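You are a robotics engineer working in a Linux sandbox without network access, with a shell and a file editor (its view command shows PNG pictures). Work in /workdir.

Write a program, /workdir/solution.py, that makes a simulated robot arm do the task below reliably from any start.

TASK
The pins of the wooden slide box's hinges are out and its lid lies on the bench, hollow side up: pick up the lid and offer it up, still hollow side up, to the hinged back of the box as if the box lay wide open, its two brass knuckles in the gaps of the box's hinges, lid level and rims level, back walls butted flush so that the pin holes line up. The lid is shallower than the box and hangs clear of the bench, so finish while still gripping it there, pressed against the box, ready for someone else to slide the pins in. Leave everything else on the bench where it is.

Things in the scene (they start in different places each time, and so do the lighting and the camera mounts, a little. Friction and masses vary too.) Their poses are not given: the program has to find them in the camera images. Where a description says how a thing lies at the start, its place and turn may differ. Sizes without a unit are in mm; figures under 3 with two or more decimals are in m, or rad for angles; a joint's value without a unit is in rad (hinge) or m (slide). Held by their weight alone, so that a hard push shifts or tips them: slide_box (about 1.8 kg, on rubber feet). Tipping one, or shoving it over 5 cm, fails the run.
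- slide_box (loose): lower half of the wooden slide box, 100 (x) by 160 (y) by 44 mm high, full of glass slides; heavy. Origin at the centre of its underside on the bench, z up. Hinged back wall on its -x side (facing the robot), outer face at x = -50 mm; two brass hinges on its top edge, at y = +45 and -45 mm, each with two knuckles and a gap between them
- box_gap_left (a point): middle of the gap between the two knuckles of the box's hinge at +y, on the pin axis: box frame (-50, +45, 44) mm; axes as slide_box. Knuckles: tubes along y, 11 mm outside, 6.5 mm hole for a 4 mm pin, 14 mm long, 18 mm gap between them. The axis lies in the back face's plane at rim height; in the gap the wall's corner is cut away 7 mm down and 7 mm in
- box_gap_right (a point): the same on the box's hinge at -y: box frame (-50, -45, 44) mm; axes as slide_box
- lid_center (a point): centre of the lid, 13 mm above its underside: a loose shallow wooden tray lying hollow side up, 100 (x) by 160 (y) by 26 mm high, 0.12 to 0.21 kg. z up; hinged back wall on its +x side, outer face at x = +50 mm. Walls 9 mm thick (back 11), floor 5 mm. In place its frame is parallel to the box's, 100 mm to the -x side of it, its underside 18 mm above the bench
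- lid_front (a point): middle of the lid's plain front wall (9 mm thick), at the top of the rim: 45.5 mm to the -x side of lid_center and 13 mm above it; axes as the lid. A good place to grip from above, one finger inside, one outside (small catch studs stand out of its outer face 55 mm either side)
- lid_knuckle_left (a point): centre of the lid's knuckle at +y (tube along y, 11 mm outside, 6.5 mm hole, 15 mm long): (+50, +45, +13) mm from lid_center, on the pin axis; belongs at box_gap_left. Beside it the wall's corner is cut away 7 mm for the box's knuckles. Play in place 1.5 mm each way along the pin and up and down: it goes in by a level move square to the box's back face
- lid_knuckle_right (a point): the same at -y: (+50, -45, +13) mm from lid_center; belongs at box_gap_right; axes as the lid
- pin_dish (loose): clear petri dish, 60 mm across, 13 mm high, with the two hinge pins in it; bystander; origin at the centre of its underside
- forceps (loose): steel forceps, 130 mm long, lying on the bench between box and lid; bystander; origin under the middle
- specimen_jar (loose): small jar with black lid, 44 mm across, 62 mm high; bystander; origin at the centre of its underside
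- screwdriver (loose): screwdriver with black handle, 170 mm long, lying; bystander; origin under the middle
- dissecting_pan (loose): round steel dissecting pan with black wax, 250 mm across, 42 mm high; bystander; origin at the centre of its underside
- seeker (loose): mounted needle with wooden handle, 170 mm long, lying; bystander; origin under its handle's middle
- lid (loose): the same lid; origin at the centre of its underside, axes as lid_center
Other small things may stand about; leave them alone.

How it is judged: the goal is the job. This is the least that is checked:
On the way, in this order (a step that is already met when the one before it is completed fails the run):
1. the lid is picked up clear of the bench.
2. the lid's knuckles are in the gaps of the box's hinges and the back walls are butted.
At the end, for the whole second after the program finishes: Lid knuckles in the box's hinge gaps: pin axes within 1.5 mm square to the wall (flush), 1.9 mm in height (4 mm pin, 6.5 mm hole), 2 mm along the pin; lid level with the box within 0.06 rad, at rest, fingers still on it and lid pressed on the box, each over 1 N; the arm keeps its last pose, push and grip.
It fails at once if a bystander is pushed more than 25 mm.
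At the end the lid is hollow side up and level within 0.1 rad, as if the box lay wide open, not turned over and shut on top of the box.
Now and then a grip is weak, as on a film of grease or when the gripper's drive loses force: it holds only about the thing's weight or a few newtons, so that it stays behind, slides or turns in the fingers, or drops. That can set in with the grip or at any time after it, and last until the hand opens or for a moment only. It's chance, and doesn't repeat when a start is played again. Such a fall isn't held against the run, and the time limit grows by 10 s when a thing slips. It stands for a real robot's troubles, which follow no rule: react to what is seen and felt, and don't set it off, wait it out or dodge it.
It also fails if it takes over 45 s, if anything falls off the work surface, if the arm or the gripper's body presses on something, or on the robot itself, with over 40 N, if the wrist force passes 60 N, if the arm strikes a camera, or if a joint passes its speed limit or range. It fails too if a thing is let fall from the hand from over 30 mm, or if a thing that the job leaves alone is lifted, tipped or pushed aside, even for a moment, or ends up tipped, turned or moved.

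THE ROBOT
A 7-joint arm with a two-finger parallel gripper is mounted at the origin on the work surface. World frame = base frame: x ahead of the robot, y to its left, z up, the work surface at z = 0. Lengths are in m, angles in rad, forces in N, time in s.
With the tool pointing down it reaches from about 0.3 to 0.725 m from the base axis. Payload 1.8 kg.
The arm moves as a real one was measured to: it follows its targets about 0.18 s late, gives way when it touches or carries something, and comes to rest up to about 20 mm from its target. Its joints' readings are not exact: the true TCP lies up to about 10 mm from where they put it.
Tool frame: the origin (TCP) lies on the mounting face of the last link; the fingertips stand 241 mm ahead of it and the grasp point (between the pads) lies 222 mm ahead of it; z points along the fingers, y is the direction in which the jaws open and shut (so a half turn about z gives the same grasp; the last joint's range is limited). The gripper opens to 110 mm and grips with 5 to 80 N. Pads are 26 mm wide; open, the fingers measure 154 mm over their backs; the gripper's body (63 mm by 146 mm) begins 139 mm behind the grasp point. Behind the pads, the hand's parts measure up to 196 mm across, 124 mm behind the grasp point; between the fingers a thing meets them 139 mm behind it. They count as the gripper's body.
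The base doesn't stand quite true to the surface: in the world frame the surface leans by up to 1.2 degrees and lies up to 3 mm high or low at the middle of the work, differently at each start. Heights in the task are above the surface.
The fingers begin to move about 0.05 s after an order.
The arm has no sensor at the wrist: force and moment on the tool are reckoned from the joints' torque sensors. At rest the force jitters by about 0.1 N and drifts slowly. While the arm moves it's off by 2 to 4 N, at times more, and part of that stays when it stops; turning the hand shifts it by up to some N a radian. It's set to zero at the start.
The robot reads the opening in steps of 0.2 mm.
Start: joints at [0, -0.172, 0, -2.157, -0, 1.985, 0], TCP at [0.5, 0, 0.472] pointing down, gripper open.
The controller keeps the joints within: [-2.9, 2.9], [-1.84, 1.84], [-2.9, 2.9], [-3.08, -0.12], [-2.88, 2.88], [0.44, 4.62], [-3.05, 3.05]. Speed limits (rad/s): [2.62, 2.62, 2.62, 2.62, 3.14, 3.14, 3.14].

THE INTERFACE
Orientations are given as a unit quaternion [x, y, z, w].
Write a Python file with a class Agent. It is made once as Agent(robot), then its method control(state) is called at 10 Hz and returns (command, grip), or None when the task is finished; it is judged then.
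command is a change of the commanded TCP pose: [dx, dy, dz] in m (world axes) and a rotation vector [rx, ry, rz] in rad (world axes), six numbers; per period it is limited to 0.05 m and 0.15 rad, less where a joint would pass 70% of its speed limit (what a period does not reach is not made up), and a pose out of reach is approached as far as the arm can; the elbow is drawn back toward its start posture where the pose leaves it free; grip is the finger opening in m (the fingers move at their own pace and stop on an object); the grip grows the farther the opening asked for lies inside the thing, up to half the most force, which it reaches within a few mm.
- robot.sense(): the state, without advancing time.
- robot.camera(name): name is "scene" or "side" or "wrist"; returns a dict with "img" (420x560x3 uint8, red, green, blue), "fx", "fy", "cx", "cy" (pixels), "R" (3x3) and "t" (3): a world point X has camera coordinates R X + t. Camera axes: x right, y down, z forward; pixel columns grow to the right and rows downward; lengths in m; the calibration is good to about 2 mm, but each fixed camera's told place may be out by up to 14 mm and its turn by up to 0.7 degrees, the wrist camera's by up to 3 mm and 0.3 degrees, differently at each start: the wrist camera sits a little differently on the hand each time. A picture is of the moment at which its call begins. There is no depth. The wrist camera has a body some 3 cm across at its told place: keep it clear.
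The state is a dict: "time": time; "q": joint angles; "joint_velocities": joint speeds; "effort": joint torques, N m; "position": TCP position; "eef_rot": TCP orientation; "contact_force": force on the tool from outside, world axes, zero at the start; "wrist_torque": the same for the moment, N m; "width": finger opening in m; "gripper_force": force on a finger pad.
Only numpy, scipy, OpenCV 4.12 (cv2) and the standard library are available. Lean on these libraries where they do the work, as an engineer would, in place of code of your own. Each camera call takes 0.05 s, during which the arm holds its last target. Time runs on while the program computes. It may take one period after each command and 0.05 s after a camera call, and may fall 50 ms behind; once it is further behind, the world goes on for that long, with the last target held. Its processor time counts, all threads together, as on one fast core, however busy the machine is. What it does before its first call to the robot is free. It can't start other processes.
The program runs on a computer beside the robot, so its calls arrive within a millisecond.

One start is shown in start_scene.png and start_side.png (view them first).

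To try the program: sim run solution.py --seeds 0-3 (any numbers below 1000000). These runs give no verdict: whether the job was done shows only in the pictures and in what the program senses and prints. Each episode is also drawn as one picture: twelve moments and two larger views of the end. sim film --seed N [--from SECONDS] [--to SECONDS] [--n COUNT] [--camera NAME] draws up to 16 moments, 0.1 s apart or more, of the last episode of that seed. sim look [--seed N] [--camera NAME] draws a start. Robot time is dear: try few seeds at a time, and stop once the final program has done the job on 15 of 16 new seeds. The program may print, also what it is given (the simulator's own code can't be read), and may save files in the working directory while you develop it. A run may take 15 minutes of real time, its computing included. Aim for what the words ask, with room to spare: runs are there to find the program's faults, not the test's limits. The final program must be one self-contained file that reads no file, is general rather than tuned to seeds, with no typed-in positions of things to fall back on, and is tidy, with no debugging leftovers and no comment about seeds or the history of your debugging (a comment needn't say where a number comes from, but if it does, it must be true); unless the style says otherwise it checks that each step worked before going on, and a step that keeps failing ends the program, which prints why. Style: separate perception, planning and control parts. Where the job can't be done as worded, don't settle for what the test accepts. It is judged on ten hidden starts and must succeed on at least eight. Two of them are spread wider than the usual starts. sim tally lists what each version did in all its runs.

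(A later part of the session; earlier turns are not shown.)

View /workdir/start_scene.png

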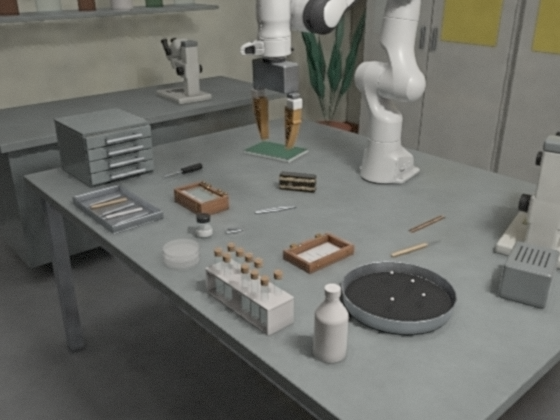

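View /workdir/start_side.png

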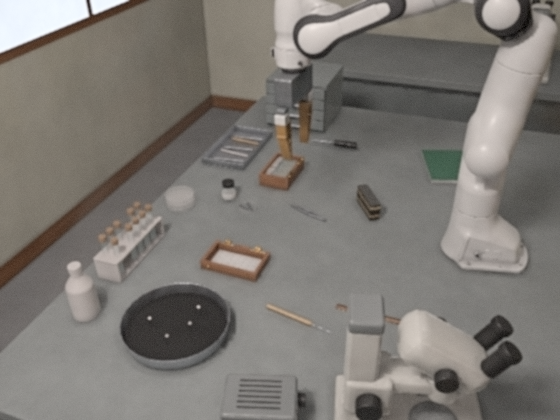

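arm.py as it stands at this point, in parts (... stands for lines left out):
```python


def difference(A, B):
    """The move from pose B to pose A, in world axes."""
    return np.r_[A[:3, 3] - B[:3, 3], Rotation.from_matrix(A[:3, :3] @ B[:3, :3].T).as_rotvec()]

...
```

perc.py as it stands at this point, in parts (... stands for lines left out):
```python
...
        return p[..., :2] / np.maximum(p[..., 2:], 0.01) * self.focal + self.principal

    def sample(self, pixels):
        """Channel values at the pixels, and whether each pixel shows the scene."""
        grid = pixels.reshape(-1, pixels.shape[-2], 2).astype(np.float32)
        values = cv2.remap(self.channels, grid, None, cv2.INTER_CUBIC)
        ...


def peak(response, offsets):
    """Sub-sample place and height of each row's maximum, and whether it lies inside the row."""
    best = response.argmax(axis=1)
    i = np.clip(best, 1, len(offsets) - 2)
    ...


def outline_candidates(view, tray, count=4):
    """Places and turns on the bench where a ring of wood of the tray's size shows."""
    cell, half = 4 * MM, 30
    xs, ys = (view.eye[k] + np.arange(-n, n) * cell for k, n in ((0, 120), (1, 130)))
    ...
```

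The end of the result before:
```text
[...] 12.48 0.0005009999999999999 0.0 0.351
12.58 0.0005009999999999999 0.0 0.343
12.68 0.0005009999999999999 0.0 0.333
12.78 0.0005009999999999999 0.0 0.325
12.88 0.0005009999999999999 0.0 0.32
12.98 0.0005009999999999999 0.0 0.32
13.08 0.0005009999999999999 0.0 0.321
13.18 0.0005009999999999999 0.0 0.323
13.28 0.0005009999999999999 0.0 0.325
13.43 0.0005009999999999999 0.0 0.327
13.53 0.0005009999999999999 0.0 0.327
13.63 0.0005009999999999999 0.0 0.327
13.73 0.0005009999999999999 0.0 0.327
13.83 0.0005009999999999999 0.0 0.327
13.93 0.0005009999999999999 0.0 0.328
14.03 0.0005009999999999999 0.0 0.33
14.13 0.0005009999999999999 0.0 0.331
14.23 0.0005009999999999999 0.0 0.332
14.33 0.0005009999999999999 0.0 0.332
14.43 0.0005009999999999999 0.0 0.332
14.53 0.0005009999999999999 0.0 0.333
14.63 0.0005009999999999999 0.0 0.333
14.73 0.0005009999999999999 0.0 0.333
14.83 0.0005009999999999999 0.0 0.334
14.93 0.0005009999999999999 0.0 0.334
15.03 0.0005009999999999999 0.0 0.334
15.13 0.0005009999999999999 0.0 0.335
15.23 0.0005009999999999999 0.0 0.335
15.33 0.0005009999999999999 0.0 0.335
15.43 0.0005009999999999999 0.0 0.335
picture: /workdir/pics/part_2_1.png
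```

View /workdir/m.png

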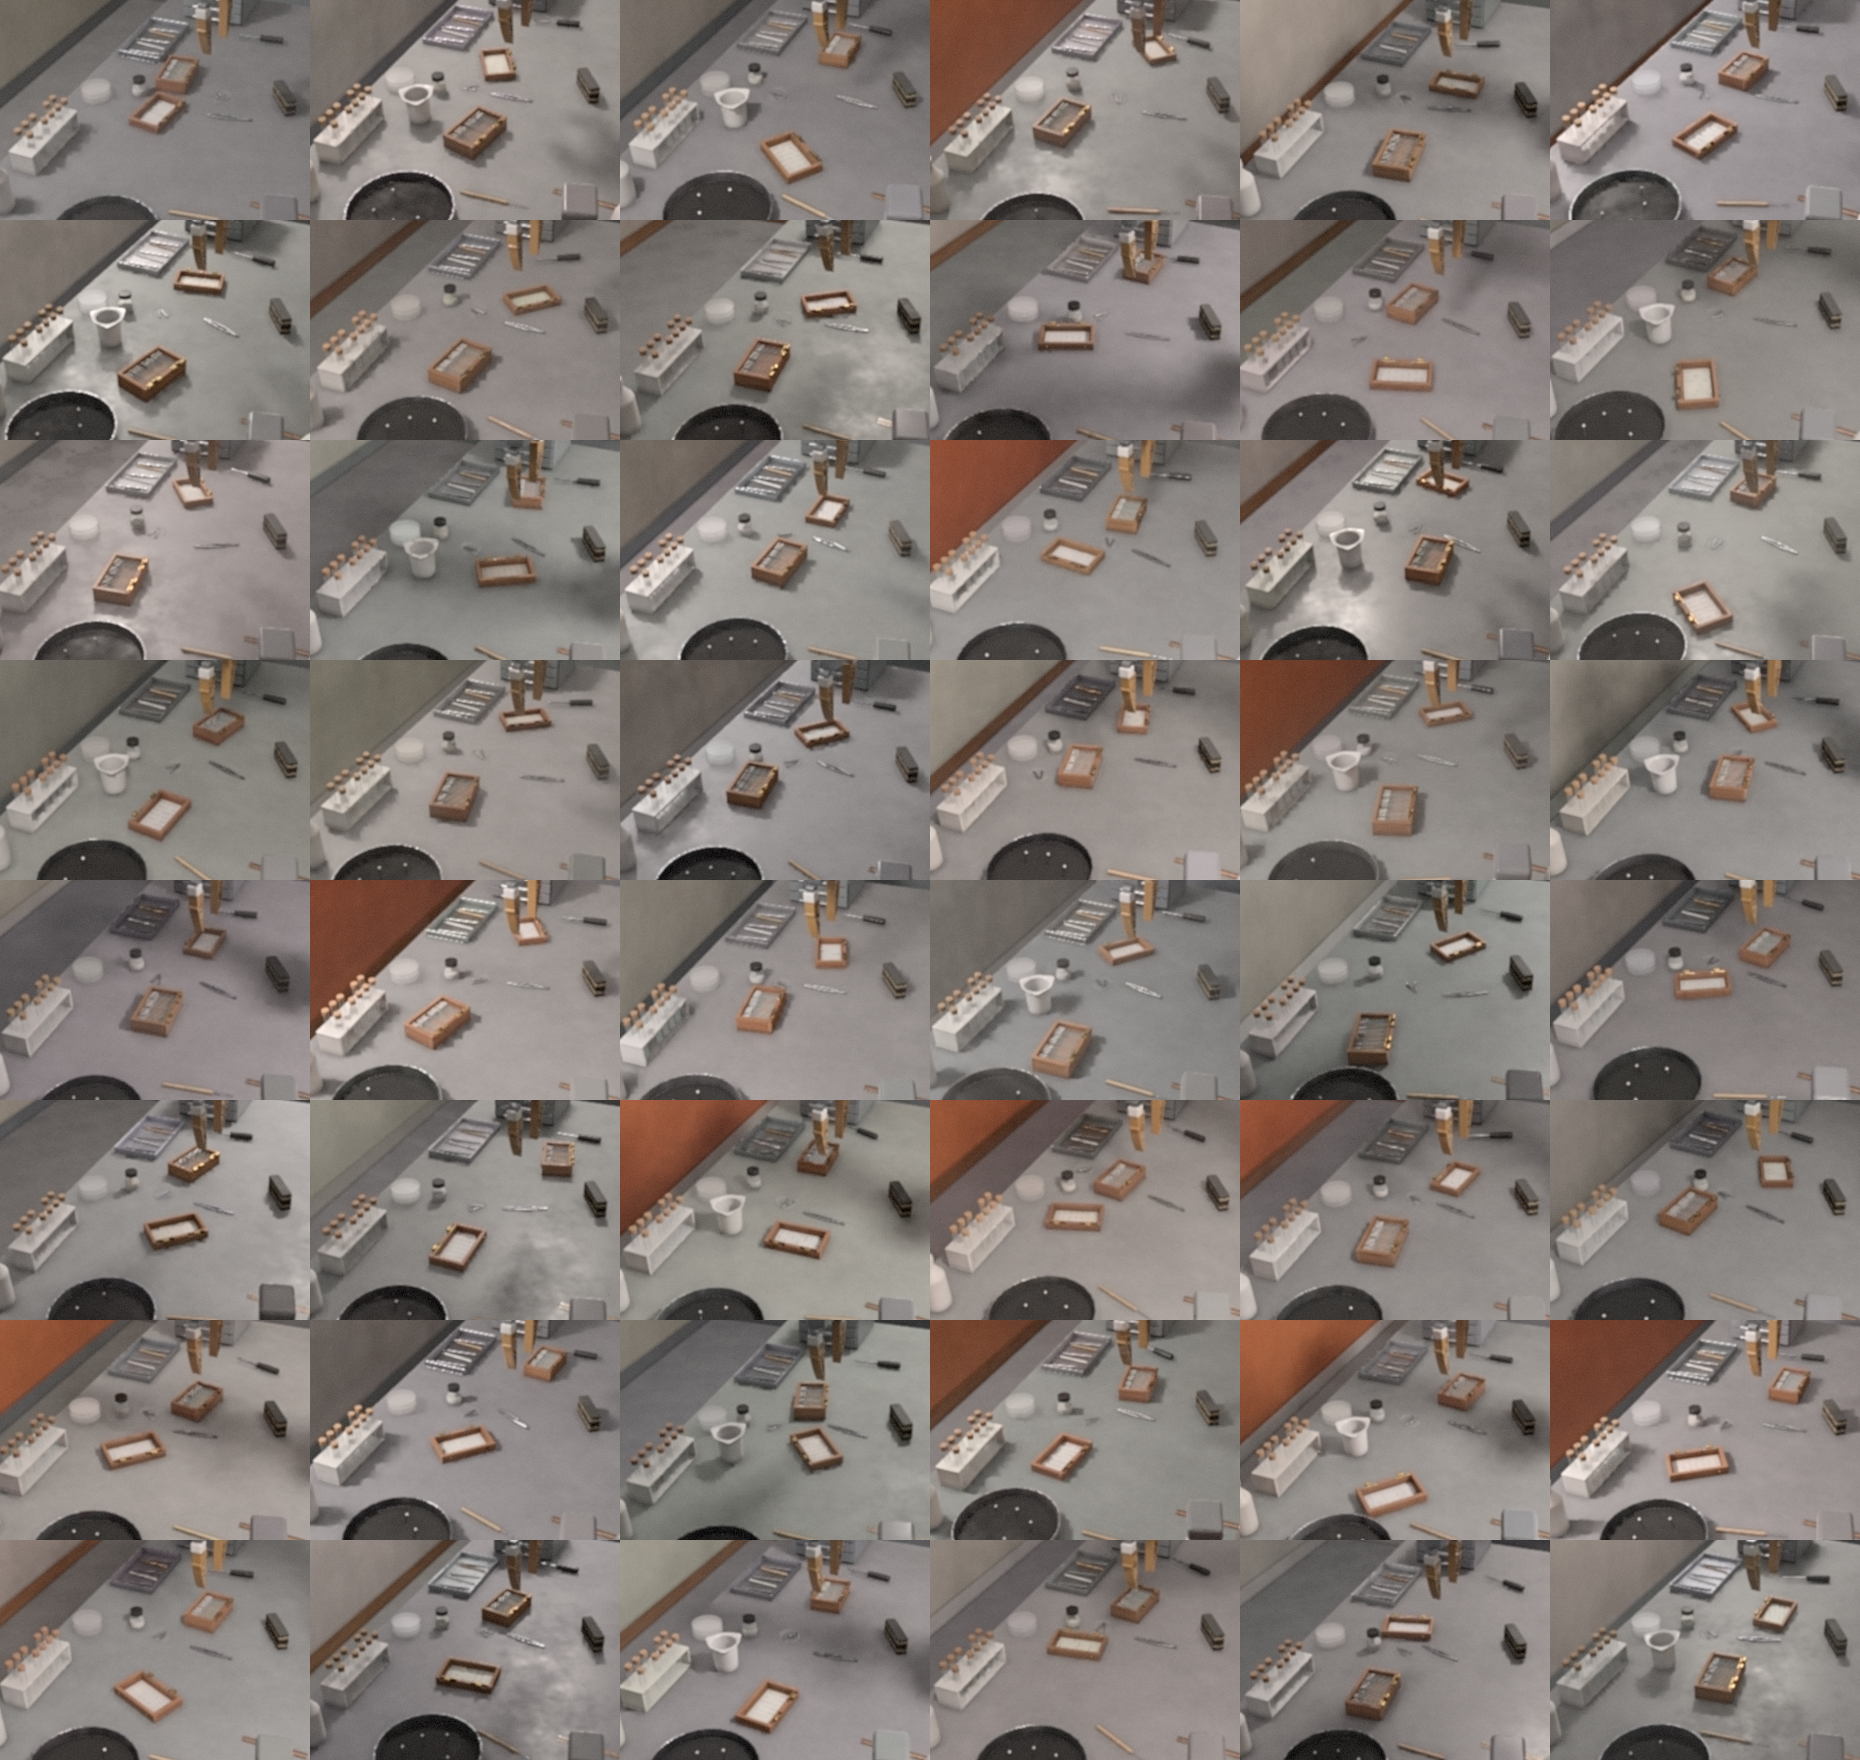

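```bash
cd /workdir; cat > solution.py <<'E'
"""Offer the slide box's loose lid up to the box's hinges and hold it pressed there.

Perception fits edge models of the box and the lid to wrist-camera pictures, and calibrates
the arm from the same fits. Planning chooses viewpoints, the grasp and the route. Control
leads the hand with friction compensation. The Agent runs the steps and checks each one.
"""
from collections import namedtuple

import cv2
import numpy as np
from numpy.linalg import inv, norm
from scipy.optimize import least_squares
from scipy.spatial.transform import Rotation

cv2.setNumThreads(1)
MM = 1e-3


# ------------------------------------------------------------------ geometry

def pose(position=(0, 0, 0), rotvec=(0, 0, 0)):
    T = np.eye(4)
    T[:3, :3] = cv2.Rodrigues(np.array(rotvec, float))[0]
    T[:3, 3] = position
    return T


def from_six(v):
    return pose(v[:3], v[3:])


def to_six(T):
    return np.r_[T[:3, 3], Rotation.from_matrix(T[:3, :3]).as_rotvec()]


def difference(A, B):
    """The move from pose B to pose A, in world axes."""
    return np.r_[A[:3, 3] - B[:3, 3], Rotation.from_matrix(A[:3, :3] @ B[:3, :3].T).as_rotvec()]


def moved(T, move):
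    result = pose(rotvec=move[3:]) @ T
    result[:3, 3] = T[:3, 3] + move[:3]
    return result


def blend(A, B, share):
    return moved(A, share * difference(B, A))


def raised(T, height):
    return pose((0, 0, height)) @ T


def turned(yaw):
    return pose(rotvec=(0, 0, yaw))


def apply(T, points):
    return np.asarray(points) @ T[:3, :3].T + T[:3, 3]


def yaw_of(T):
    return np.arctan2(T[1, 0], T[0, 0])


def bearing_of(T):
    return np.arctan2(T[1, 3], T[0, 3])


def unit(v):
    return v / norm(v, axis=-1, keepdims=True)


# The arm's links as modified Denavit-Hartenberg steps: length, offset, twist in quarter turns.
LINKS = [pose((a, 0, 0), (twist * np.pi / 2, 0, 0)) @ pose((0, 0, d)) for a, d, twist in (
    (0, 0.333, 0), (0, 0, -1), (0, 0.316, 1), (0.0825, 0, 1), (-0.0825, 0.384, -1), (0, 0, 1), (0.088, 0.107, 1))]
HAND = pose((0, 0, 0.241), (np.pi, 0, 0))  # in the tool frame: between the fingertips, z up


def link_poses(q):
    poses = [np.eye(4)]
    for link, angle in zip(LINKS, q):
        poses.append(poses[-1] @ link @ turned(angle))
    return np.array(poses[1:])


def tool_pose(q):
    return link_poses(q)[-1]


def jacobian(q):
    links = link_poses(q)
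    axes, origins = links[:, :3, 2], links[:, :3, 3]
    return np.c_[np.cross(axes, origins[-1] - origins), axes].T


# ---------------------------------------------------------------- perception

WOOD, BRASS, LIGHT = range(3)
EDGE_NOISE = 0.4  # pixels
# A finger and its carrier, with a margin: half width, and outline as (out from the pad, along the tool), in mm.
FINGER_PARTS = [(14, [(-3, 238), (3, 238), (37, 160), (37, 115), (-4, 115)]),
                (15, [(5, 119), (42, 119), (42, 90), (5, 90)])]

Fit = namedtuple("Fit", "T information matched support")
Sighting = namedtuple("Sighting", "tray q in_camera information")


class Tray:
    """Model of one half of the slide box.

    Its frame has the task's axes and its origin in the middle of the pin axis,
    so the two halves' frames coincide when the job is done.
    """

    def __init__(self, name, side, height, knuckles, knuckle_length, card=None):
        mirror = np.array([side, 1, 1])
        self.name, self.height, self.has_card = name, height * MM, card is not None
        self.centre = np.array([50, 0, 0]) * mirror * MM
        self.knuckles = np.array([[0, y, 0] for y in knuckles]) * MM
        self.knuckle_length = knuckle_length * MM

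        blocks = [((91, -80, -height), (100, 80, 0)), ((0, 71, -height), (100, 80, 0)),
                  ((0, -80, -height), (100, -71, 0)), ((0, -80, -height), (11, 80, -7)),
                  ((7, -80, -7), (11, 80, 0)), ((0, -20, -7), (11, 20, 0)),
                  ((0, -80, -height), (100, 80, 5 - height))]
        blocks += [((-3.8, y - knuckle_length / 2, -3.8), (3.8, y + knuckle_length / 2, 3.8)) for y in knuckles]
        self.blocks = np.array(blocks) * mirror * MM

        # Each edge: its two ends, the direction out of the wood or brass, and its kind.
        edges = [((100, -78, 0), (100, 78, 0), (1, 0, 0), "outer"),
                 ((91, -68, 0), (91, 68, 0), (-1, 0, 0), "inner"),
                 ((0, -19, 0), (0, 19, 0), (-1, 0, 0), "outer"),
                 ((11, -19, 0), (11, 19, 0), (1, 0, 0), "inner"),
                 ((100, -76, -height), (100, 76, -height), (1, 0, 0), "foot"),
                 ((0, -64, -height), (0, 64, -height), (-1, 0, 0), "foot")]
        for s in (1, -1):
            edges += [((2, 80 * s, 0), (98, 80 * s, 0), (0, s, 0), "outer"),
                      ((14, 71 * s, 0), (88, 71 * s, 0), (0, -s, 0), "inner"),
                      ((11, 24 * s, 0.3), (11, 66 * s, 0.3), (1, 0, 0), "leaf"),
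                      ((4, 80 * s, -height), (96, 80 * s, -height), (0, s, 0), "foot")]
        if card:
            x0, x1, y, z = card
            edges += [((x0, 3 - y, z), (x0, y - 3, z), (1, 0, 0), "card"),
                      ((x1, 3 - y, z), (x1, y - 3, z), (-1, 0, 0), "card")]
            edges += [((x0 + 3, y * s, z), (x1 - 3, y * s, z), (0, -s, 0), "card") for s in (1, -1)]
        pieces = []
        for a, b, out, kind in edges:
            cuts = np.linspace(a, b, round(norm(np.subtract(a, b)) / 12) + 1) * mirror * MM
            pieces += [(ends, out * mirror, kind) for ends in zip(cuts[:-1], cuts[1:])]
        self.ends, self.out, self.kinds = map(np.array, zip(*pieces))

    def knuckle_edges(self, eye):
        """The ends of the knuckles that make an outline as seen from the eye."""
        along, toward = np.array([0, 1, 0]), unit(eye * [1, 0, 1])
        across = np.outer([-2.5 * MM, 2.5 * MM], np.cross(along, toward))
        edges = [(k + along * s * self.knuckle_length / 2 + toward * 5.3 * MM + across, along * s)
                 for k in self.knuckles for s in (1, -1) if s * (eye[1] - k[1]) < 27 * MM]
        return map(np.array, zip(*edges))

    def hides(self, eye, points):
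        """Whether the tray stands between the eye and each point, all given in its frame."""
        ray = eye - points
        ray = np.where(np.abs(ray) < 1e-9, 1e-9, ray)
        t = (self.blocks[None] - points[:, None, None]) / ray[:, None, None]
        near = np.minimum(t[:, :, 0], t[:, :, 1]).max(axis=2)
        far = np.maximum(t[:, :, 0], t[:, :, 1]).min(axis=2)
        return ((near < far) & (far > 0.004)).any(axis=1)


LID = Tray("lid", -1, 26, (45, -45), 15, card=(15.7, 86, 65, -20.7))
BOX = Tray("box", 1, 44, (61, 29, -29, -61), 14)


class View:
    """One wrist-camera picture as wood, brass and brightness channels, with the hand masked out."""

    def __init__(self, shot, state, tool, camera):
        self.q, self.hand = state["q"], tool @ HAND
        self.eye, self.to_camera = camera[:3, 3], inv(camera)
        self.focal, self.principal = np.array([shot["fx"], shot["fy"]]), np.array([shot["cx"], shot["cy"]])
        rgb = shot["img"].astype(np.float32)
        mostly_bench = rgb[:220:6, ::6].reshape(-1, 3) + 1
        balance = np.median(mostly_bench / mostly_bench.mean(axis=1, keepdims=True), axis=0)
        self.channels = cv2.transform(rgb, np.array([[1, -1, 0], [-0.6, 1.6, -1], [0.3, 0.59, 0.11]]) / balance)
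        self.free = np.zeros(rgb.shape[:2], np.uint8)
        self.free[2:392, 2:-2] = 1  # the gripper's body fills the bottom rows
        for half, outline in FINGER_PARTS:
            for s in (1, -1):
                corners = [(x, s * (state["width"] / 2 / MM + y), z) for x in (half, -half) for y, z in outline]
                pixels = self.project(apply(tool, np.array(corners) * MM))
                cv2.fillConvexPoly(self.free, cv2.convexHull(pixels.astype(np.int32)), 0)

    def project(self, points):
        p = apply(self.to_camera, points)
        return p[..., :2] / np.maximum(p[..., 2:], 0.01) * self.focal + self.principal

    def sample(self, pixels):
        """Channel values at the pixels, and whether each pixel shows the scene."""
        grid = pixels.reshape(-1, pixels.shape[-2], 2).astype(np.float32)
        values = cv2.remap(self.channels, grid, None, cv2.INTER_CUBIC)
        free = cv2.remap(self.free, grid, None, cv2.INTER_NEAREST)
        return values.reshape(*pixels.shape[:-1], 3), free.reshape(pixels.shape[:-1]) > 0

    def colours(self, points):
        """Like sample, at world points, with the channels divided by the brightness."""
        values, free = self.sample(self.project(points))
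        return values / (values[..., LIGHT, None] + 20), free


def expected_edges(view, tray, T, other):
    """The pieces of edge that should show: their ends, outward directions, channels and trust."""
    eye = apply(inv(T), view.eye)
    sight = eye - tray.ends.mean(axis=1)
    wall_pixels = (sight * tray.out).sum(axis=1) * tray.height * view.focal[0] / (sight ** 2).sum(axis=1)
    rim, foot = np.isin(tray.kinds, ("outer", "inner")), tray.kinds == "foot"
    # A wall seen almost edge-on blurs into one edge, which lies about halfway down it.
    grazing = rim & (wall_pixels > 0.5) & (wall_pixels < 5)
    ends = tray.ends - (grazing & (tray.kinds == "outer"))[:, None, None] * [0, 0, tray.height / 2]
    trust = np.select([foot, grazing, wall_pixels > 0.5], [0.3, 0.5 / (1 + wall_pixels ** 2 / 4), 0.4], 1.0)
    trust[tray.kinds == "card"] = 1.0
    keep = ~foot | (wall_pixels >= 5)
    knuckle_ends, knuckle_out = tray.knuckle_edges(eye)
    ends, out = np.r_[ends[keep], knuckle_ends], np.r_[tray.out[keep], knuckle_out]
    kinds = np.r_[tray.kinds[keep], ["knuckle"] * len(knuckle_ends)]
    trust = np.r_[trust[keep], np.ones(len(knuckle_ends))]

    def hidden(by, to_its_frame, outward, farther=0.0):
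        points = ends + out[:, None] * outward + [0, 0, 0.3 * MM]
        points = (points + (points - eye) * farther).reshape(-1, 3)
        return by.hides(apply(to_its_frame, eye), apply(to_its_frame, points)).reshape(-1, 2).any(axis=1)

    own = np.eye(4)
    unseen = hidden(tray, own, 0.2 * MM)
    if tray.has_card:
        unseen |= (kinds == "card") & (hidden(tray, own, 3 * MM) | hidden(tray, own, -3 * MM))
    if other is not None:
        neighbour, to_other = other[0], inv(other[1]) @ T
        unseen |= hidden(neighbour, to_other, 3 * MM) | hidden(neighbour, to_other, -3 * MM)
        # Wood seen against the other half's wood makes no clear edge.
        unseen |= (kinds == "outer") & hidden(neighbour, to_other, 3 * MM, farther=0.4)
    channel = np.where(np.isin(kinds, ("knuckle", "leaf")), BRASS, WOOD)
    return ends[~unseen], out[~unseen], channel[~unseen], trust[~unseen]


def peak(response, offsets):
    """Sub-sample place and height of each row's maximum, and whether it lies inside the row."""
    best = response.argmax(axis=1)
    i = np.clip(best, 1, len(offsets) - 2)
    a, b, c = (response[np.arange(len(i)), i + k] for k in (-1, 0, 1))
    shift = np.clip(0.5 * (a - c) / np.minimum(a - 2 * b + c, -1e-6), -1, 1)
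    return offsets[i] + shift * (offsets[1] - offsets[0]), b, best == i


def measure_edges(view, tray, T, reach, other):
    """Search across each expected edge. Returns model points, image normals, found pixels and weights."""
    ends, out, channel, trust = expected_edges(view, tray, T, other)
    if not len(ends):
        return np.zeros((0, 3)), np.zeros((0, 2)), np.zeros((0, 2)), np.zeros(0)
    middle = ends.mean(axis=1)
    pixels, centre = view.project(apply(T, ends)), view.project(apply(T, middle))
    along = pixels[:, 1] - pixels[:, 0]
    normal = unit(along[:, ::-1] * [1, -1])
    normal *= np.sign(((view.project(apply(T, middle + out * MM)) - centre) * normal).sum(axis=1))[:, None]
    offsets = np.arange(-reach - 1, reach + 1.1, 0.5)
    values, free = view.sample(centre[:, None, None] + offsets[:, None] * normal[:, None, None]
                               + np.linspace(-0.45, 0.45, 9)[:, None, None] * along[:, None, None])
    seen = free[:, :, np.abs(offsets) <= 3].all(axis=(1, 2))
    profile, offsets = values.mean(axis=1), offsets[2:-2]
    fall = (profile[:, :-4] - profile[:, 4:])[np.arange(len(profile)), :, channel] / 2
    fall = fall * free.all(axis=1)[:, 2:-2] * np.exp(-0.5 * (offsets / (1.5 * reach)) ** 2)
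    shift, strength, inside = peak(fall, offsets)
    # Colour is blurred; where brightness has a crisp step at the same place, that is more exact.
    step = np.abs(profile[:, 1:-3, LIGHT] - profile[:, 3:-1, LIGHT]) * (np.abs(offsets - shift[:, None]) < 1.6)
    fine, contrast, fine_inside = peak(step, offsets)
    crisp = fine_inside & (contrast > 10) & (np.abs(fine - shift) < 0.9)
    found = centre + np.where(crisp, fine, shift)[:, None] * normal
    weight = trust * np.clip((strength - 0.7) / 2.5, 0, 1) * inside * np.where(crisp, 1, 0.6)
    return middle[seen], normal[seen], found[seen], weight[seen]


def fit_pose(view, tray, guess, spread, reaches=(8, 4, 2.5), other=None, start=None):
    """Robust least-squares pose of a tray from its edges.

    spread: how far the guess may be out (sideways, in height, in tilt, in yaw).
    reaches: search distance of each pass, in pixels. other: the other tray and its pose.
    """
    prior = np.diag(np.array(spread, float)[[0, 0, 1, 2, 2, 3]] ** -2)
    T = guess if start is None else start
    for reach in reaches:
        points, normal, found, weight = measure_edges(view, tray, T, reach, other)
        for softness in (reach / 2, reach / 3, reach / 5):
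            to_camera = view.to_camera @ T
            p = apply(to_camera, points)
            error = ((found - view.project(apply(T, points))) * normal).sum(axis=1)
            n = normal * view.focal / p[:, 2:]
            slope = np.c_[n, -(n * p[:, :2]).sum(axis=1) / p[:, 2]] @ to_camera[:3, :3]
            J = np.c_[slope, np.cross(points, slope)]
            w = weight / (1 + (error / softness) ** 2) / EDGE_NOISE ** 2
            information = J.T @ (J * w[:, None]) + prior
            step = np.linalg.solve(information, J.T @ (w * error) - prior @ to_six(inv(guess) @ T))
            T = T @ from_six(step)
    matched = int(((np.abs(error - J @ step) < 0.8) & (weight > 0.05)).sum())
    return Fit(T, information, matched, matched / max(len(points), 1))


def outline_candidates(view, tray, other, count=4):
    """Places and turns on the bench where a ring of wood of the tray's size shows."""
    cell = 5 * MM
    xs, ys = (view.eye[k] + np.arange(-100, 100) * cell for k in (0, 1))
    grid = np.stack([*np.meshgrid(xs, ys), np.full((len(ys), len(xs)), tray.height)], axis=-1)
    colours, free = view.colours(grid)
    if other is not None:
        corners = apply(other[1], other[0].blocks.reshape(-1, 3)[:, None] * [[1, 1, 1], [1, -1, 1], [1, 1, 0]])
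        cover = np.ones_like(view.free)
        cv2.fillConvexPoly(cover, cv2.convexHull(view.project(corners.reshape(-1, 3)).astype(np.int32)), 0)
        free &= cv2.remap(cover, view.project(grid).astype(np.float32), None, cv2.INTER_NEAREST) > 0
    wood = np.where(free, np.clip((colours[..., WOOD] - 0.06) / 0.08, 0, 1), 0.25).astype(np.float32)
    u, v = np.meshgrid(*[np.arange(-24, 25) * cell / MM] * 2)
    angles = np.arange(0, np.pi, np.pi / 30)
    scores = []
    for c, s in zip(np.cos(angles), np.sin(angles)):
        outside = np.maximum(np.abs(u * c + v * s) - 50, np.abs(v * c - u * s) - 80)
        ring, around = (outside > -9) & (outside < 0), (outside > 3) & (outside < 22)
        scores.append(cv2.filter2D(wood, -1, (ring / ring.sum() - around / around.sum()).astype(np.float32)))
    best, turn = np.max(scores, axis=0), np.argmax(scores, axis=0)
    for _ in range(count):
        _, score, _, (i, j) = cv2.minMaxLoc(best)
        if score < 0.35:
            return
        cv2.circle(best, (i, j), 14, 0, -1)
        yield grid[j, i], angles[turn[j, i]]


def shows_card(view, tray, T):
    """Whether the inside is bare white card, as in the lid, and not wood behind slides."""
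    inside = np.array([[[x, y, -15] for x in range(-20, 21, 8)] for y in range(-48, 49, 6)]) * MM
    colours, free = view.colours(apply(T, tray.centre + inside))
    return (colours[..., WOOD] < 0.05)[free].sum() > 0.7 * free.sum()


def shows_knuckles(view, tray, T):
    """Whether there is brass wherever a knuckle should show."""
    patch = np.array([[x, y, 3] for x in (-2, 0, 2) for y in (-3, 0, 3)]) * MM
    colours, free = view.colours(apply(T, tray.knuckles[:, None] + patch))
    brass = colours[..., BRASS].mean(axis=1)[free.all(axis=1)]
    return len(brass) > 0 and brass.mean() > 0.05


def find_tray(view, tray, other=None, tilt=0.015):
    """Search the whole picture for the tray; None if it does not show."""
    fits = []
    for centre, angle in outline_candidates(view, tray, other):
        for yaw in (angle, angle + np.pi):
            guess = pose(centre, (0, 0, yaw)) @ pose(-tray.centre)
            if shows_card(view, tray, guess) == tray.has_card:
                fits.append(fit_pose(view, tray, guess, (0.02, 0.3 * tilt, tilt, 0.2), (10, 8, 6, 4, 2.5), other))
    fits = [f for f in fits if f.matched >= 20 and f.support > 0.45 and shows_knuckles(view, tray, f.T)]
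    return max(fits, key=lambda f: f.matched, default=None)


class Eyes:
    """Takes pictures, and keeps the calibration of the joint readings and of the camera's mount."""

    # Seven joint offsets, then the camera's shift and turn on the hand: usual values and spread.
    USUAL = np.r_[0, 0.005, -0.003, -0.003, 0.02, -0.012, 0.062, np.zeros(6)]
    SPREAD = np.r_[1e-4, [0.006] * 3, [0.01] * 3, [1.7 * MM] * 3, [0.003] * 3]

    def __init__(self, robot):
        self.robot = robot
        self.errors = self.USUAL
        self.mount = None
        self.sightings = []

    def hand(self, q):
        """Where the hand truly is at these joint readings."""
        return tool_pose(q + self.errors[:7]) @ HAND

    def _camera(self, q, errors):
        return tool_pose(q + errors[:7]) @ self.mount @ from_six(errors[7:])

    def look(self):
        state, shot = self.robot.sense(), self.robot.camera("wrist")
        if self.mount is None:
            told = np.eye(4)
            told[:3, :3], told[:3, 3] = shot["R"], shot["t"]
            self.mount = inv(told @ tool_pose(state["q"]))
        q = state["q"]
        return View(shot, state, tool_pose(q + self.errors[:7]), self._camera(q, self.errors))

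    def note(self, view, tray, fit):
        """Keep a sighting of a tray that still stands where it started."""
        floor = np.diag(np.repeat([0.3 * MM, 0.002], 3) ** 2)
        self.sightings.append(Sighting(tray, view.q, view.to_camera @ fit.T, inv(2 * inv(fit.information) + floor)))

    def calibrate(self):
        """Adjust the calibration so that all sightings agree with two trays on one flat bench.

        Returns the poses of the box and the lid.
        """
        first = {s.tray: self._camera(s.q, self.errors) @ s.in_camera for s in self.sightings}
        weights = [np.linalg.cholesky(s.information).T for s in self.sightings]
        middle = (first[BOX][:3, 3] + first[LID][:3, 3]) / 2 * [1, 1, 0]

        def unpack(x):
            bench = pose(middle + [0, 0, x[13] * 3 * MM], (x[14] * 0.012, x[15] * 0.012, 0))
            poses = {}
            for tray, (dx, dy, dyaw) in ((BOX, x[16:19] * 0.01), (LID, x[19:22] * 0.01)):
                x0, y0 = first[tray][:2, 3] - middle[:2]
                poses[tray] = bench @ pose((x0 + dx, y0 + dy, tray.height), (0, 0, yaw_of(first[tray]) + dyaw))
            return self.USUAL + x[:13] * self.SPREAD, poses

        def residuals(x):
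            errors, poses = unpack(x)
            misses = [w @ to_six(inv(self._camera(s.q, errors) @ s.in_camera) @ poses[s.tray])
                      for s, w in zip(self.sightings, weights)]
            return np.concatenate(misses + [x[:16]])

        self.errors, poses = unpack(least_squares(residuals, np.zeros(22), loss="soft_l1", f_scale=2, max_nfev=5).x)
        return poses[BOX], poses[LID]


# ------------------------------------------------------------------ planning

GRIP_DEPTH = 16.5 * MM  # fingertips below the lid's rim
GRIP_SHIFT = 18 * MM  # along the wall, away from the camera, so that the fingers hide neither hinge
CARRY_HEIGHT = 70 * MM  # of the lid's underside: clear of the box and the jar
STANDOFF = 14 * MM  # between the back walls, with the knuckles still clear of each other
LID_CENTRE = pose(LID.centre)


def survey_poses():
    """High viewpoints that between them cover the bench within reach."""
    return [turned(bearing) @ pose((radius, 0, 0.38))
            for radius, bearing in ((0.56, 0), (0.56, 0.4), (0.56, -0.4), (0.42, -0.3), (0.42, 0.3))]


def choose_grasp(lid, box):
    """The hand's pose in the lid's frame: across the front wall, the way round that needs less turning."""
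    def cost(side):
        grasp = turned(side * np.pi / 2)
        pick, place = yaw_of(lid @ grasp), yaw_of(box @ grasp)
        near_limit = max(abs(pick), abs(pick - bearing_of(lid)), abs(place - bearing_of(box))) > 2.7
        # The camera sits off centre, and sees more of the box with the hand turned clockwise.
        return abs(pick - place) + 100 * near_limit + 0.5 * side

    side = min((-1, 1), key=cost)
    return pose((-95.5 * MM, 0, -GRIP_DEPTH), (0, 0, side * np.pi / 2)) @ pose((-GRIP_SHIFT, 0, 0))


def inspection_pose(tray, T, grasp):
    """A hand pose, turned as for the grasp, from which the whole tray shows ahead of the fingers."""
    return pose(apply(T, tray.centre), (0, 0, yaw_of(T @ grasp))) @ pose((-0.065, 0, 0.085))


def beside(box, gap, height=0.0):
    """The lid's pose at a gap behind the box, and at a height above its place."""
    return box @ pose((-gap, 0, height))


def laid_on_bench(lid, box):
    """The lid's pose if it lay flat on the bench right under where it is."""
    relative = inv(box) @ lid @ LID_CENTRE
    return box @ pose((*relative[:2, 3], LID.height - BOX.height), (0, 0, yaw_of(relative))) @ inv(LID_CENTRE)


def at_hinges(lid, box):
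    """Whether the lid is so close behind the box that it could catch under the knuckles."""
    corners = apply(inv(box) @ lid, [[x, y, 0] for x in (0, -0.1) for y in (0.08, -0.08)])
    return corners[:, 0].max() > -10 * MM and corners[:, 0].mean() < 0 and abs(corners[:, 1].mean()) < 0.14


def clear_of_hinges(lid, box):
    """The lid's pose drawn straight back from the box, if it is at the hinges."""
    return pose(-box[:3, 0] * 20 * MM) @ lid if at_hinges(lid, box) else lid


def carry_route(lid, box, grasp):
    """Lid poses from the bench to above its place: up, in toward the robot, then round to the box."""
    start = raised(laid_on_bench(lid, box), CARRY_HEIGHT)
    end = beside(box, 30 * MM, CARRY_HEIGHT + LID.height - BOX.height)
    a, b = (start @ LID_CENTRE)[:3, 3], (end @ LID_CENTRE)[:3, 3]
    if norm(b - a) < 0.12:
        return [start, end]
    via = a + 0.25 * (b - a)
    via[:2] *= min(1, norm(b[:2]) / norm(via[:2]))
    turn = yaw_of(end @ grasp) - yaw_of(start @ grasp)
    return [start, moved(start @ LID_CENTRE, np.r_[via - a, 0, 0, 0.15 * turn]) @ inv(LID_CENTRE), end]


def resting_place(lid, box, picked_from):
    """Where to put down a slipping lid: where it came from or behind the box, whichever is nearer."""
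    behind = beside(box, 25 * MM, LID.height - BOX.height)
    return min((picked_from, behind), key=lambda T: norm(apply(T, LID.centre) - apply(lid, LID.centre)))


def misfit(lid, box):
    """Offset of each lid knuckle from its gap (toward the box, along the pin, up), and the lid's tilt."""
    relative = inv(box) @ lid
    return apply(relative, LID.knuckles) - LID.knuckles, norm(relative[:2, 2])


# ------------------------------------------------------------------- control

class Arm:
    """Leads the hand to goals, making up for the joints' friction and for the load.

    The arm acts as a spring toward its commanded pose, with dry friction in each joint, so the
    command is offset from the wanted pose by the stretch that overcomes friction and load.
    Poses here are those that the joint readings give.
    """

    JOINT_SPRING, TOOL_SPRING = np.array([40, 30, 50, 25, 35, 25, 10]), np.repeat([380, 14], 3)
    JOINT_DAMPER, TOOL_DAMPER = np.array([4.6, 6.9, 5.8, 5.8, 3.5, 2.3, 1.2]), np.repeat([38, 2], 3)
    FRICTION = 0.85 * np.array([1.0, 1.0, 0.95, 0.73, 0.88, 0.73, 0.3])
    # Joints 1 and 3 keep sliding against each other as the elbow drifts back, so they do not stick.
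    STICKS = np.array([0, 1, 0, 1, 1, 1, 1])
    CLOSE_ENOUGH = np.array([1, 0.6, 1, 0.6, 2, 1.5, 1.5]) * 1e-3
    DELAY = 0.06
    ACCELERATION = 8 * MM  # per period, per period
    TURN_RADIUS = 0.25  # a radian counts as this many metres

    def __init__(self, robot):
        self.robot = robot
        self.commanded = self.previous = tool_pose(robot.sense()["q"])
        self.wanted = self.commanded @ HAND
        self.load = np.array([0, -0.85, 0, 0.55, 0, 0, 0])
        self.weight = 0.0
        self.pace = self.sent_at = 0.0
        self.opening = 0.11

    def step(self, goal, speed, pivot=np.eye(4), learn=True, push=np.zeros(3)):
        """One period's command: the pivot, a frame on the hand, goes at most `speed` metres on."""
        self.wanted = self._advance(self.wanted @ pivot, goal @ pivot, speed) @ inv(pivot)
        state = self.robot.sense()
        tool, J = tool_pose(state["q"]), jacobian(state["q"])
        to_joints = np.linalg.pinv(J)
        spring = np.diag(self.JOINT_SPRING) + J.T @ (self.TOOL_SPRING[:, None] * J)
        load = self.load + J[2] * self.weight
        if learn:
            self._learn_load(state, tool, J, spring @ to_joints, load)
        wanted = self.wanted @ inv(HAND)
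        direction = np.clip(to_joints @ difference(wanted, tool) / self.CLOSE_ENOUGH, -1, 1)
        wrench = np.r_[push, np.cross(self.wanted[:3, 3] - tool[:3, 3], push)]
        torque = load + self.FRICTION * self.STICKS * direction + J.T @ wrench
        command = difference(moved(wanted, J @ np.linalg.solve(spring, torque)), self.commanded)
        command /= max(1, norm(command[:3]) / 0.049, norm(command[3:]) / 0.149)
        self.previous, self.commanded, self.sent_at = self.commanded, moved(self.commanded, command), state["time"]
        return command, self.opening

    def hold(self):
        return self.step(self.wanted, 0.0, learn=False)

    def _advance(self, now, goal, speed):
        """The next pose on the way, with gentle starts and stops. The hand never turns through the half turn."""
        turn = yaw_of(goal) - yaw_of(now)
        move = np.r_[goal[:3, 3] - now[:3, 3], difference(turned(-turn) @ goal, now)[3:]]
        length = max(norm(move[:3]), self.TURN_RADIUS * max(abs(turn), norm(move[3:])), 1e-9)
        braking = np.sqrt(self.ACCELERATION * (2 * length + self.ACCELERATION / 4)) - self.ACCELERATION / 2
        self.pace = min(speed, self.pace + self.ACCELERATION, braking, length)
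        share = self.pace / length
        return moved(moved(now, move * share), np.r_[0, 0, 0, 0, 0, turn * share])

    def _learn_load(self, state, tool, J, spring, load):
        """At low speed, whatever torque the spring gives beyond damping and friction is load."""
        rate = state["joint_velocities"]
        if np.abs(rate).max() > 0.1 or self.pace > 5 * MM:
            return
        arrived = np.clip((state["time"] - self.sent_at - self.DELAY) / 0.1, 0, 1)
        stretch = difference(blend(self.previous, self.commanded, arrived), tool)
        excess = spring @ stretch - self.JOINT_DAMPER * rate - J.T @ (self.TOOL_DAMPER * (J @ rate)) - load
        sliding = np.sign(rate) * (np.abs(rate) > 0.004)
        friction = np.where(sliding, sliding * self.FRICTION, np.clip(excess, -self.FRICTION, self.FRICTION))
        friction[[0, 2]] = self.FRICTION[[0, 2]] * sliding[0] * (sliding[0] == sliding[2])
        self.load = np.clip(self.load + 0.25 * (excess - friction), -4, 4)


# ---------------------------------------------------------------------- task

FAST, STEADY, SLOW = 35 * MM, 20 * MM, 10 * MM  # per period
GRASP_OPENING = 32 * MM
LID_WEIGHT = 1.6
FIRM_GRIP = 15.0
PRESS = 3.0  # well under the force that slides the box
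TRIES = 4


class StepFailed(Exception):
    """A step did not work, and may be tried again."""


class GripLost(StepFailed):
    """The lid is not, or no longer, held firmly."""


class Agent:
    """Runs the job as a generator that yields one command per period."""

    def __init__(self, robot):
        self.robot, self.eyes, self.arm = robot, Eyes(robot), Arm(robot)
        self.box = self.lid = None  # latest poses in the world
        self.box_surveyed = self.picked_from = None
        self.grasp = None  # the hand's planned pose in the lid's frame
        self.held = self.held_at_first = None  # the lid's seen pose in the hand's frame
        self.job = self.run()

    def control(self, state):
        return next(self.job, None)

    def report(self, text):
        print(f"{self.robot.sense()['time']:5.1f} s: {text}")

    def run(self):
        try:
            yield from self.survey()
            yield from self.inspect_box()
            for attempt in range(TRIES):
                try:
                    yield from self.inspect_lid(disturbed=attempt > 0)
                    yield from self.pick_up()
                    yield from self.carry()
                    yield from self.mate()
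                    return
                except GripLost as trouble:
                    self.report(f"{trouble}; gripping afresh")
                    yield from self.let_go()
            raise StepFailed(f"no firm grip in {TRIES} tries")
        except StepFailed as trouble:
            self.report(f"giving up: {trouble}")

    # Motion

    def hand(self):
        return self.eyes.hand(self.robot.sense()["q"])

    def toward(self, goal, speed, **options):
        """The command that takes the true hand toward a goal."""
        q = self.robot.sense()["q"]
        return self.arm.step(goal @ inv(self.eyes.hand(q)) @ tool_pose(q) @ HAND, speed, **options)

    def lid_toward(self, goal, speed, **options):
        return self.toward(goal @ inv(self.held), speed, pivot=pose(apply(self.held, LID.centre)), **options)

    def move(self, goal, speed=FAST, tolerance=12 * MM, settle=True):
        for _ in range(70):
            left = difference(goal, self.hand())
            still = np.abs(self.robot.sense()["joint_velocities"]).max() < 0.12
            if norm(left[:3]) < tolerance and norm(left[3:]) < 0.04 and (still or not settle):
                return
            yield self.toward(goal, speed)
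        raise StepFailed("the hand does not reach its goal")

    def move_lid(self, goal, speed, tolerance, watch_box=False):
        """Take the held lid to the pose that goal() gives, watching the grip all the way."""
        for _ in range(60):
            self.watch(watch_box)
            left = difference(goal() @ LID_CENTRE, self.lid @ LID_CENTRE)
            if norm(left[:3]) < tolerance and norm(left[3:]) < 0.02 + 10 * tolerance:
                return
            yield self.lid_toward(goal(), speed)
        raise StepFailed("the lid does not reach its goal")

    # Finding things

    def survey(self):
        for viewpoint in survey_poses():
            yield from self.move(viewpoint)
            view = self.eyes.look()
            for tray in (BOX, LID):
                fit = find_tray(view, tray)
                if fit:
                    self.eyes.note(view, tray, fit)
            if {s.tray for s in self.eyes.sightings} == {BOX, LID}:
                self.calibrate()
                return
        raise StepFailed("the box and the lid are not both to be seen")

    def calibrate(self):
        self.box, self.lid = self.eyes.calibrate()
        self.box_surveyed = self.box

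    def inspect(self, tray, guess):
        """Take a close look at a tray that has not been touched, and calibrate with it."""
        yield from self.move(inspection_pose(tray, guess, choose_grasp(self.lid, self.box)))
        for _ in range(TRIES):
            view = self.eyes.look()
            fit = fit_pose(view, tray, guess, (0.01, 0.006, 0.03, 0.05), (10, 6, 4, 2.5))
            if fit.support < 0.65 or not shows_knuckles(view, tray, fit.T):
                fit = find_tray(view, tray)
            if fit:
                self.eyes.note(view, tray, fit)
                self.calibrate()
                return
            yield self.arm.hold()
        raise StepFailed(f"the {tray.name} is not where it was seen")

    def inspect_box(self):
        yield from self.inspect(BOX, self.box)

    def inspect_lid(self, disturbed):
        if not disturbed:
            yield from self.inspect(LID, self.lid)
            return
        near = inspection_pose(LID, laid_on_bench(self.lid, self.box), self.grasp)
        for viewpoint in [near, raised(near, 0.15)] + survey_poses():
            yield from self.move(viewpoint)
            fit = find_tray(self.eyes.look(), LID, (BOX, self.box), tilt=0.15)
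            if fit:
                self.lid = fit.T
                return
        raise StepFailed("the lid is nowhere to be seen hollow side up")

    def watch(self, box_too):
        """Update the poses of the held lid and, if asked, of the box. Raises GripLost if the lid slips."""
        state = self.robot.sense()
        self.lid = self.hand() @ self.held
        if state["width"] < 3 * MM:
            raise GripLost("the lid is out of the fingers")
        if state["gripper_force"] < FIRM_GRIP:
            raise GripLost("the grip has gone weak")
        view = self.eyes.look()
        fit = fit_pose(view, LID, view.hand @ self.held_at_first, (3 * MM, 3 * MM, 0.015, 0.02), (5, 2.5),
                       (BOX, self.box), start=view.hand @ self.held)
        if fit.support < 0.5:
            fit = fit_pose(view, LID, view.hand @ self.held, (0.005, 0.01, 0.2, 0.05), (16, 12, 8, 4, 2.5))
        seen = inv(view.hand) @ fit.T
        slip = to_six(seen @ inv(self.held_at_first))
        if fit.support < 0.5 or norm(slip[:3]) > 4 * MM or norm(slip[3:]) > 0.07:
            if fit.support >= 0.5:
                self.held, self.lid = seen, fit.T
            raise GripLost("the lid has slipped in the fingers")
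        self.held = blend(self.held, seen, 0.6)
        self.lid = view.hand @ self.held
        if not box_too:
            return False
        fit = fit_pose(view, BOX, self.box_surveyed, (4 * MM, 2 * MM, 0.004, 0.01), (6, 2.5),
                       (LID, self.lid), start=self.box)
        box_seen = fit.matched >= 10 and fit.support > 0.45
        if box_seen:
            self.box = blend(self.box, fit.T, 0.6)
        return box_seen

    # Handling the lid

    def pick_up(self):
        self.grasp = choose_grasp(self.lid, self.box)
        self.arm.opening = GRASP_OPENING
        yield from self.move(self.lid @ pose((0, 0, 0.055)) @ self.grasp, STEADY, 8 * MM, settle=False)
        anchor, resting_force = self.lid, self.robot.sense()["contact_force"][2]
        for _ in range(30):
            fit = fit_pose(self.eyes.look(), LID, anchor, (5 * MM, 3 * MM, 0.01, 0.03), (6, 4, 2.5),
                           (BOX, self.box), start=self.lid)
            if fit.support < 0.45:
                raise GripLost("the lid is not under the hand")
            if self.robot.sense()["contact_force"][2] - resting_force > 9:
                raise GripLost("the fingers have met something")
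            self.lid = blend(self.lid, fit.T, 0.7)
            off = to_six(inv(self.lid @ self.grasp) @ self.hand())
            if norm(off[:2]) < 2 * MM and abs(off[2]) < 1.5 * MM and norm(off[3:]) < 0.015:
                break
            above = 0.0 if norm(off[:2]) < 6 * MM else GRIP_DEPTH + 10 * MM
            yield self.toward(self.lid @ pose((0, 0, above)) @ self.grasp, SLOW)
        else:
            raise GripLost("the hand does not settle on the lid")

        self.picked_from, self.arm.opening = self.lid, 0.0
        for _ in range(4):
            yield self.arm.hold()
        view = self.eyes.look()
        fit = fit_pose(view, LID, self.lid, (4 * MM, 2 * MM, 0.015, 0.02), other=(BOX, self.box))
        self.held = self.held_at_first = inv(view.hand) @ fit.T
        self.arm.weight = LID_WEIGHT

    def carry(self):
        if at_hinges(self.lid, self.box):
            free = raised(clear_of_hinges(self.lid, self.box), 6 * MM)
            yield from self.move_lid(lambda: free, 5 * MM, 5 * MM)
        lifted, *way, above = carry_route(self.lid, self.box, self.grasp)
        yield from self.move_lid(lambda: lifted, STEADY, 20 * MM)
        self.report("the lid is up")
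        for waypoint in way:
            yield from self.move_lid(lambda: waypoint, FAST, 80 * MM)
        yield from self.move_lid(lambda: above, FAST, 8 * MM)
        for _ in range(TRIES):
            if self.watch(box_too=True):
                break
            yield self.lid_toward(above, SLOW)
        else:
            raise StepFailed("the box is not where it was seen")
        yield from self.move_lid(lambda: beside(self.box, STANDOFF, 38 * MM), SLOW, 8 * MM, watch_box=True)

    def let_go(self):
        """Put the lid down if it is still in the fingers, open them, and lift the hand clear."""
        if self.held is not None:
            yield from self.put_down()
        self.held, self.arm.weight, self.arm.opening = None, 0.0, GRASP_OPENING
        for _ in range(3):
            yield self.arm.hold()
        hand = self.hand()
        clear = raised(hand, max(0.0, self.box[2, 3] + 0.04 - hand[2, 3]))
        yield from self.move(clear, STEADY, 20 * MM, settle=False)

    def put_down(self):
        place = resting_place(self.lid, self.box, self.picked_from)
        nominal = self.hand() @ inv(self.grasp)
        height = (inv(place) @ nominal)[2, 3]
        legs = [(clear_of_hinges(nominal, self.box), 6 * MM), (raised(place, height), 10 * MM), (place, 3 * MM)]
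        resting_force = self.robot.sense()["contact_force"][2]
        for goal, tolerance in legs:
            for _ in range(30):
                state, hand = self.robot.sense(), self.hand()
                self.lid = hand @ inv(self.grasp)
                landed = goal is place and state["contact_force"][2] - resting_force > 8
                if state["width"] < 3 * MM or (landed and self.lid[2, 3] - place[2, 3] < 25 * MM):
                    return
                if norm(difference(goal @ self.grasp, hand)[:3]) < tolerance:
                    break
                yield self.toward(goal @ self.grasp, 6 * MM if goal is place else STEADY, learn=False)

    # Mating the hinges

    def mate(self):
        for _ in range(TRIES):
            yield from self.line_up()
            trouble = yield from self.insert()
            if trouble is None:
                return
            self.report(f"{trouble}; backing off")
        raise StepFailed(f"the knuckles do not go home in {TRIES} tries")

    def line_up(self):
        in_line = 0
        for _ in range(45):
            box_seen = self.watch(box_too=True)
            offsets, tilt = misfit(self.lid, self.box)
            good = (box_seen and np.abs(offsets[:, 1:]).max() < 0.7 * MM and tilt < 0.02
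                    and np.abs(offsets[:, 0] + STANDOFF).max() < 2.5 * MM and np.ptp(offsets[:, 0]) < 0.7 * MM)
            in_line = in_line + 1 if good else 0
            if in_line == 3:
                return
            yield self.lid_toward(beside(self.box, STANDOFF), SLOW)
        raise StepFailed("the lid does not line up with the box")

    def insert(self):
        """Move level into the hinges, then press. Returns what is wrong, or None if the lid is home."""
        inward = self.box[:3, 0]
        free_forces, gap, aim = [], STANDOFF, STANDOFF
        for _ in range(20):
            self.watch(box_too=True)
            gap = -misfit(self.lid, self.box)[0][:, 0].mean()
            if gap < 1.5 * MM:
                break
            free_forces.append(self.robot.sense()["contact_force"] @ inward)
            aim = max(aim - 1.5 * MM, gap - 4.5 * MM, -1 * MM)
            yield self.lid_toward(beside(self.box, aim), SLOW, learn=False)
        if gap > 3 * MM:
            return f"the lid stops {gap / MM:.1f} mm short"

        # The goal does not follow the box inward, so a box that gives way is not shoved along.
        depth, press, felt = self.box[:3, 3] @ inward, 0.0, []
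        for step in range(20):
            press = min(press + 1, PRESS) if step < 8 else press + 0.25 * (np.mean(felt[-3:]) < 2)
            shoved = self.box[:3, 3] @ inward - depth
            yield self.lid_toward(beside(self.box, shoved - 1 * MM), SLOW, learn=False, push=press * inward)
            box_seen = self.watch(box_too=True)
            felt.append(np.median(free_forces) - self.robot.sense()["contact_force"] @ inward)
            offsets, tilt = misfit(self.lid, self.box)
            worst = np.abs(offsets).max(axis=0) / MM
            home = box_seen and (worst < [1.0, 1.6, 1.4]).all() and tilt < 0.035
            if step >= 6 and home and np.mean(felt[-3:]) >= 2:
                self.report(f"done: knuckles off by {worst[0]:.1f} mm square to the wall, {worst[1]:.1f} mm along "
                            f"the pin and {worst[2]:.1f} mm in height; tilt {tilt:.3f} rad; "
                            f"pressing with {np.mean(felt[-3:]):.1f} N")
                return None
        return f"the knuckles are off by {worst.round(1)} mm under {np.mean(felt[-3:]):.1f} N"
E
cat > devtail.py <<'E'


import pickle, time
np.set_printoptions(precision=1, suppress=True, linewidth=200)
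_Agent = Agent
_fit = fit_pose
FITS = []
def fit_pose(view, tray, *a, **k):
    f = _fit(view, tray, *a, **k); FITS.append((tray.name, f)); return f
class Rec:
    def __init__(s, r): s.r = r; s.shots = []
    def sense(s): return s.r.sense()
    def camera(s, n):
        st = s.r.sense(); c = s.r.camera(n); s.shots.append((st, c)); return c
class Agent(_Agent):
    def __init__(s, r):
        s.rec = Rec(r); super().__init__(s.rec); s.f = open(f'd/r_{time.time_ns()}.pk', 'wb')
    def control(s, st):
        c = super().control(st)
        g, names = s.job, []
        while g is not None and getattr(g, 'gi_frame', None) is not None: names.append(g.gi_code.co_name); g = g.gi_yieldfrom
        pickle.dump(dict(st=st, c=c, ph='/'.join(names[1:]), shots=s.rec.shots, fits=[(n, tuple(f)) for n, f in FITS], box=s.box, lid=s.lid, held=s.held, grasp=s.grasp,
                         err=s.eyes.errors, mount=s.eyes.mount, load=s.arm.load, wanted=s.arm.wanted, sv=s.box_surveyed), s.f); s.f.flush()
        s.rec.shots = []; FITS.clear()
        if c is None: print('file', s.f.name, 'cal', s.eyes.errors*1e3)
        return c
E
cat > dv.py <<'E'
import pickle,glob,sys,cv2,numpy as np
from solution import *
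np.set_printoptions(precision=1,suppress=True,linewidth=220)
def load(f):
    f=open(f,'rb'); o=[]
    while True:
        try: o.append(pickle.load(f))
        except Exception: return o
def view_of(r,i=-1):
    st,c=r['shots'][i]; t=tool_pose(st['q']+r['err'][:7]); return View(c,st,t,t@r['mount']@from_six(r['err'][7:]))
def draw(r,s=3,items=None):
    v=view_of(r); o=cv2.resize(r['shots'][-1][1]['img'][...,::-1],None,fx=s,fy=s,interpolation=cv2.INTER_CUBIC)
    f=lambda p:tuple(((np.array(p)+.5)*s*16-8).astype(int).tolist())
    items=items or [(LID,r['lid']),(BOX,r['box'])]
    for k,(t,T) in enumerate(items):
        if T is None: continue
        P,N,F,W=measure_edges(v,t,T,2.5,items[1-k] if len(items)>1 else None); E=((F-v.project(apply(T,P)))*N).sum(1)
        for p,w,e in zip(F,W,E): cv2.circle(o,f(p),32,(0,0,0) if w<0.05 else (0,255,0) if abs(e)<.4 else (0,255,255) if abs(e)<.8 else (0,0,255),-1,cv2.LINE_AA,4)
        for p in v.project(apply(T,t.knuckles)): cv2.circle(o,f(p),40,(255,0,255),-1,cv2.LINE_AA,4)
    return o
def trace(f,t0=0,t1=99):
    for r in load(f):
        st=r['st']
        if not t0<=st['time']<=t1: continue
        s='%5.2f %-22s'%(st['time'],r['ph'][-22:])+' '.join('%s%d/%.2f'%(n[0],x[2],x[3]) for n,x in r['fits'][-2:])
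        if r['held'] is not None: s+=f" rel{to_six(inv(r['box'])@r['lid'])*1e3} held{to_six(r['grasp']@r['held'])*1e3} box{to_six(inv(r['sv'])@r['box'])*1e3} F{st['contact_force']@r['box'][:3,:3]} g{st['gripper_force']:.0f}"
        else: s+=f" e{difference(tool_pose(st['q'])@HAND,r['wanted'])*1e3} F{st['contact_force']}"
        print(s)
if __name__=='__main__': trace(sys.argv[1] if len(sys.argv[1])>3 else sorted(glob.glob('d/r_*'))[int(sys.argv[1])],*map(float,sys.argv[2:]))
E
cat > go.sh <<'E'
cat solution.py devtail.py > dev.py; sim run dev.py --seeds $1
E
sh go.sh 0; python3 dv.py -1
```

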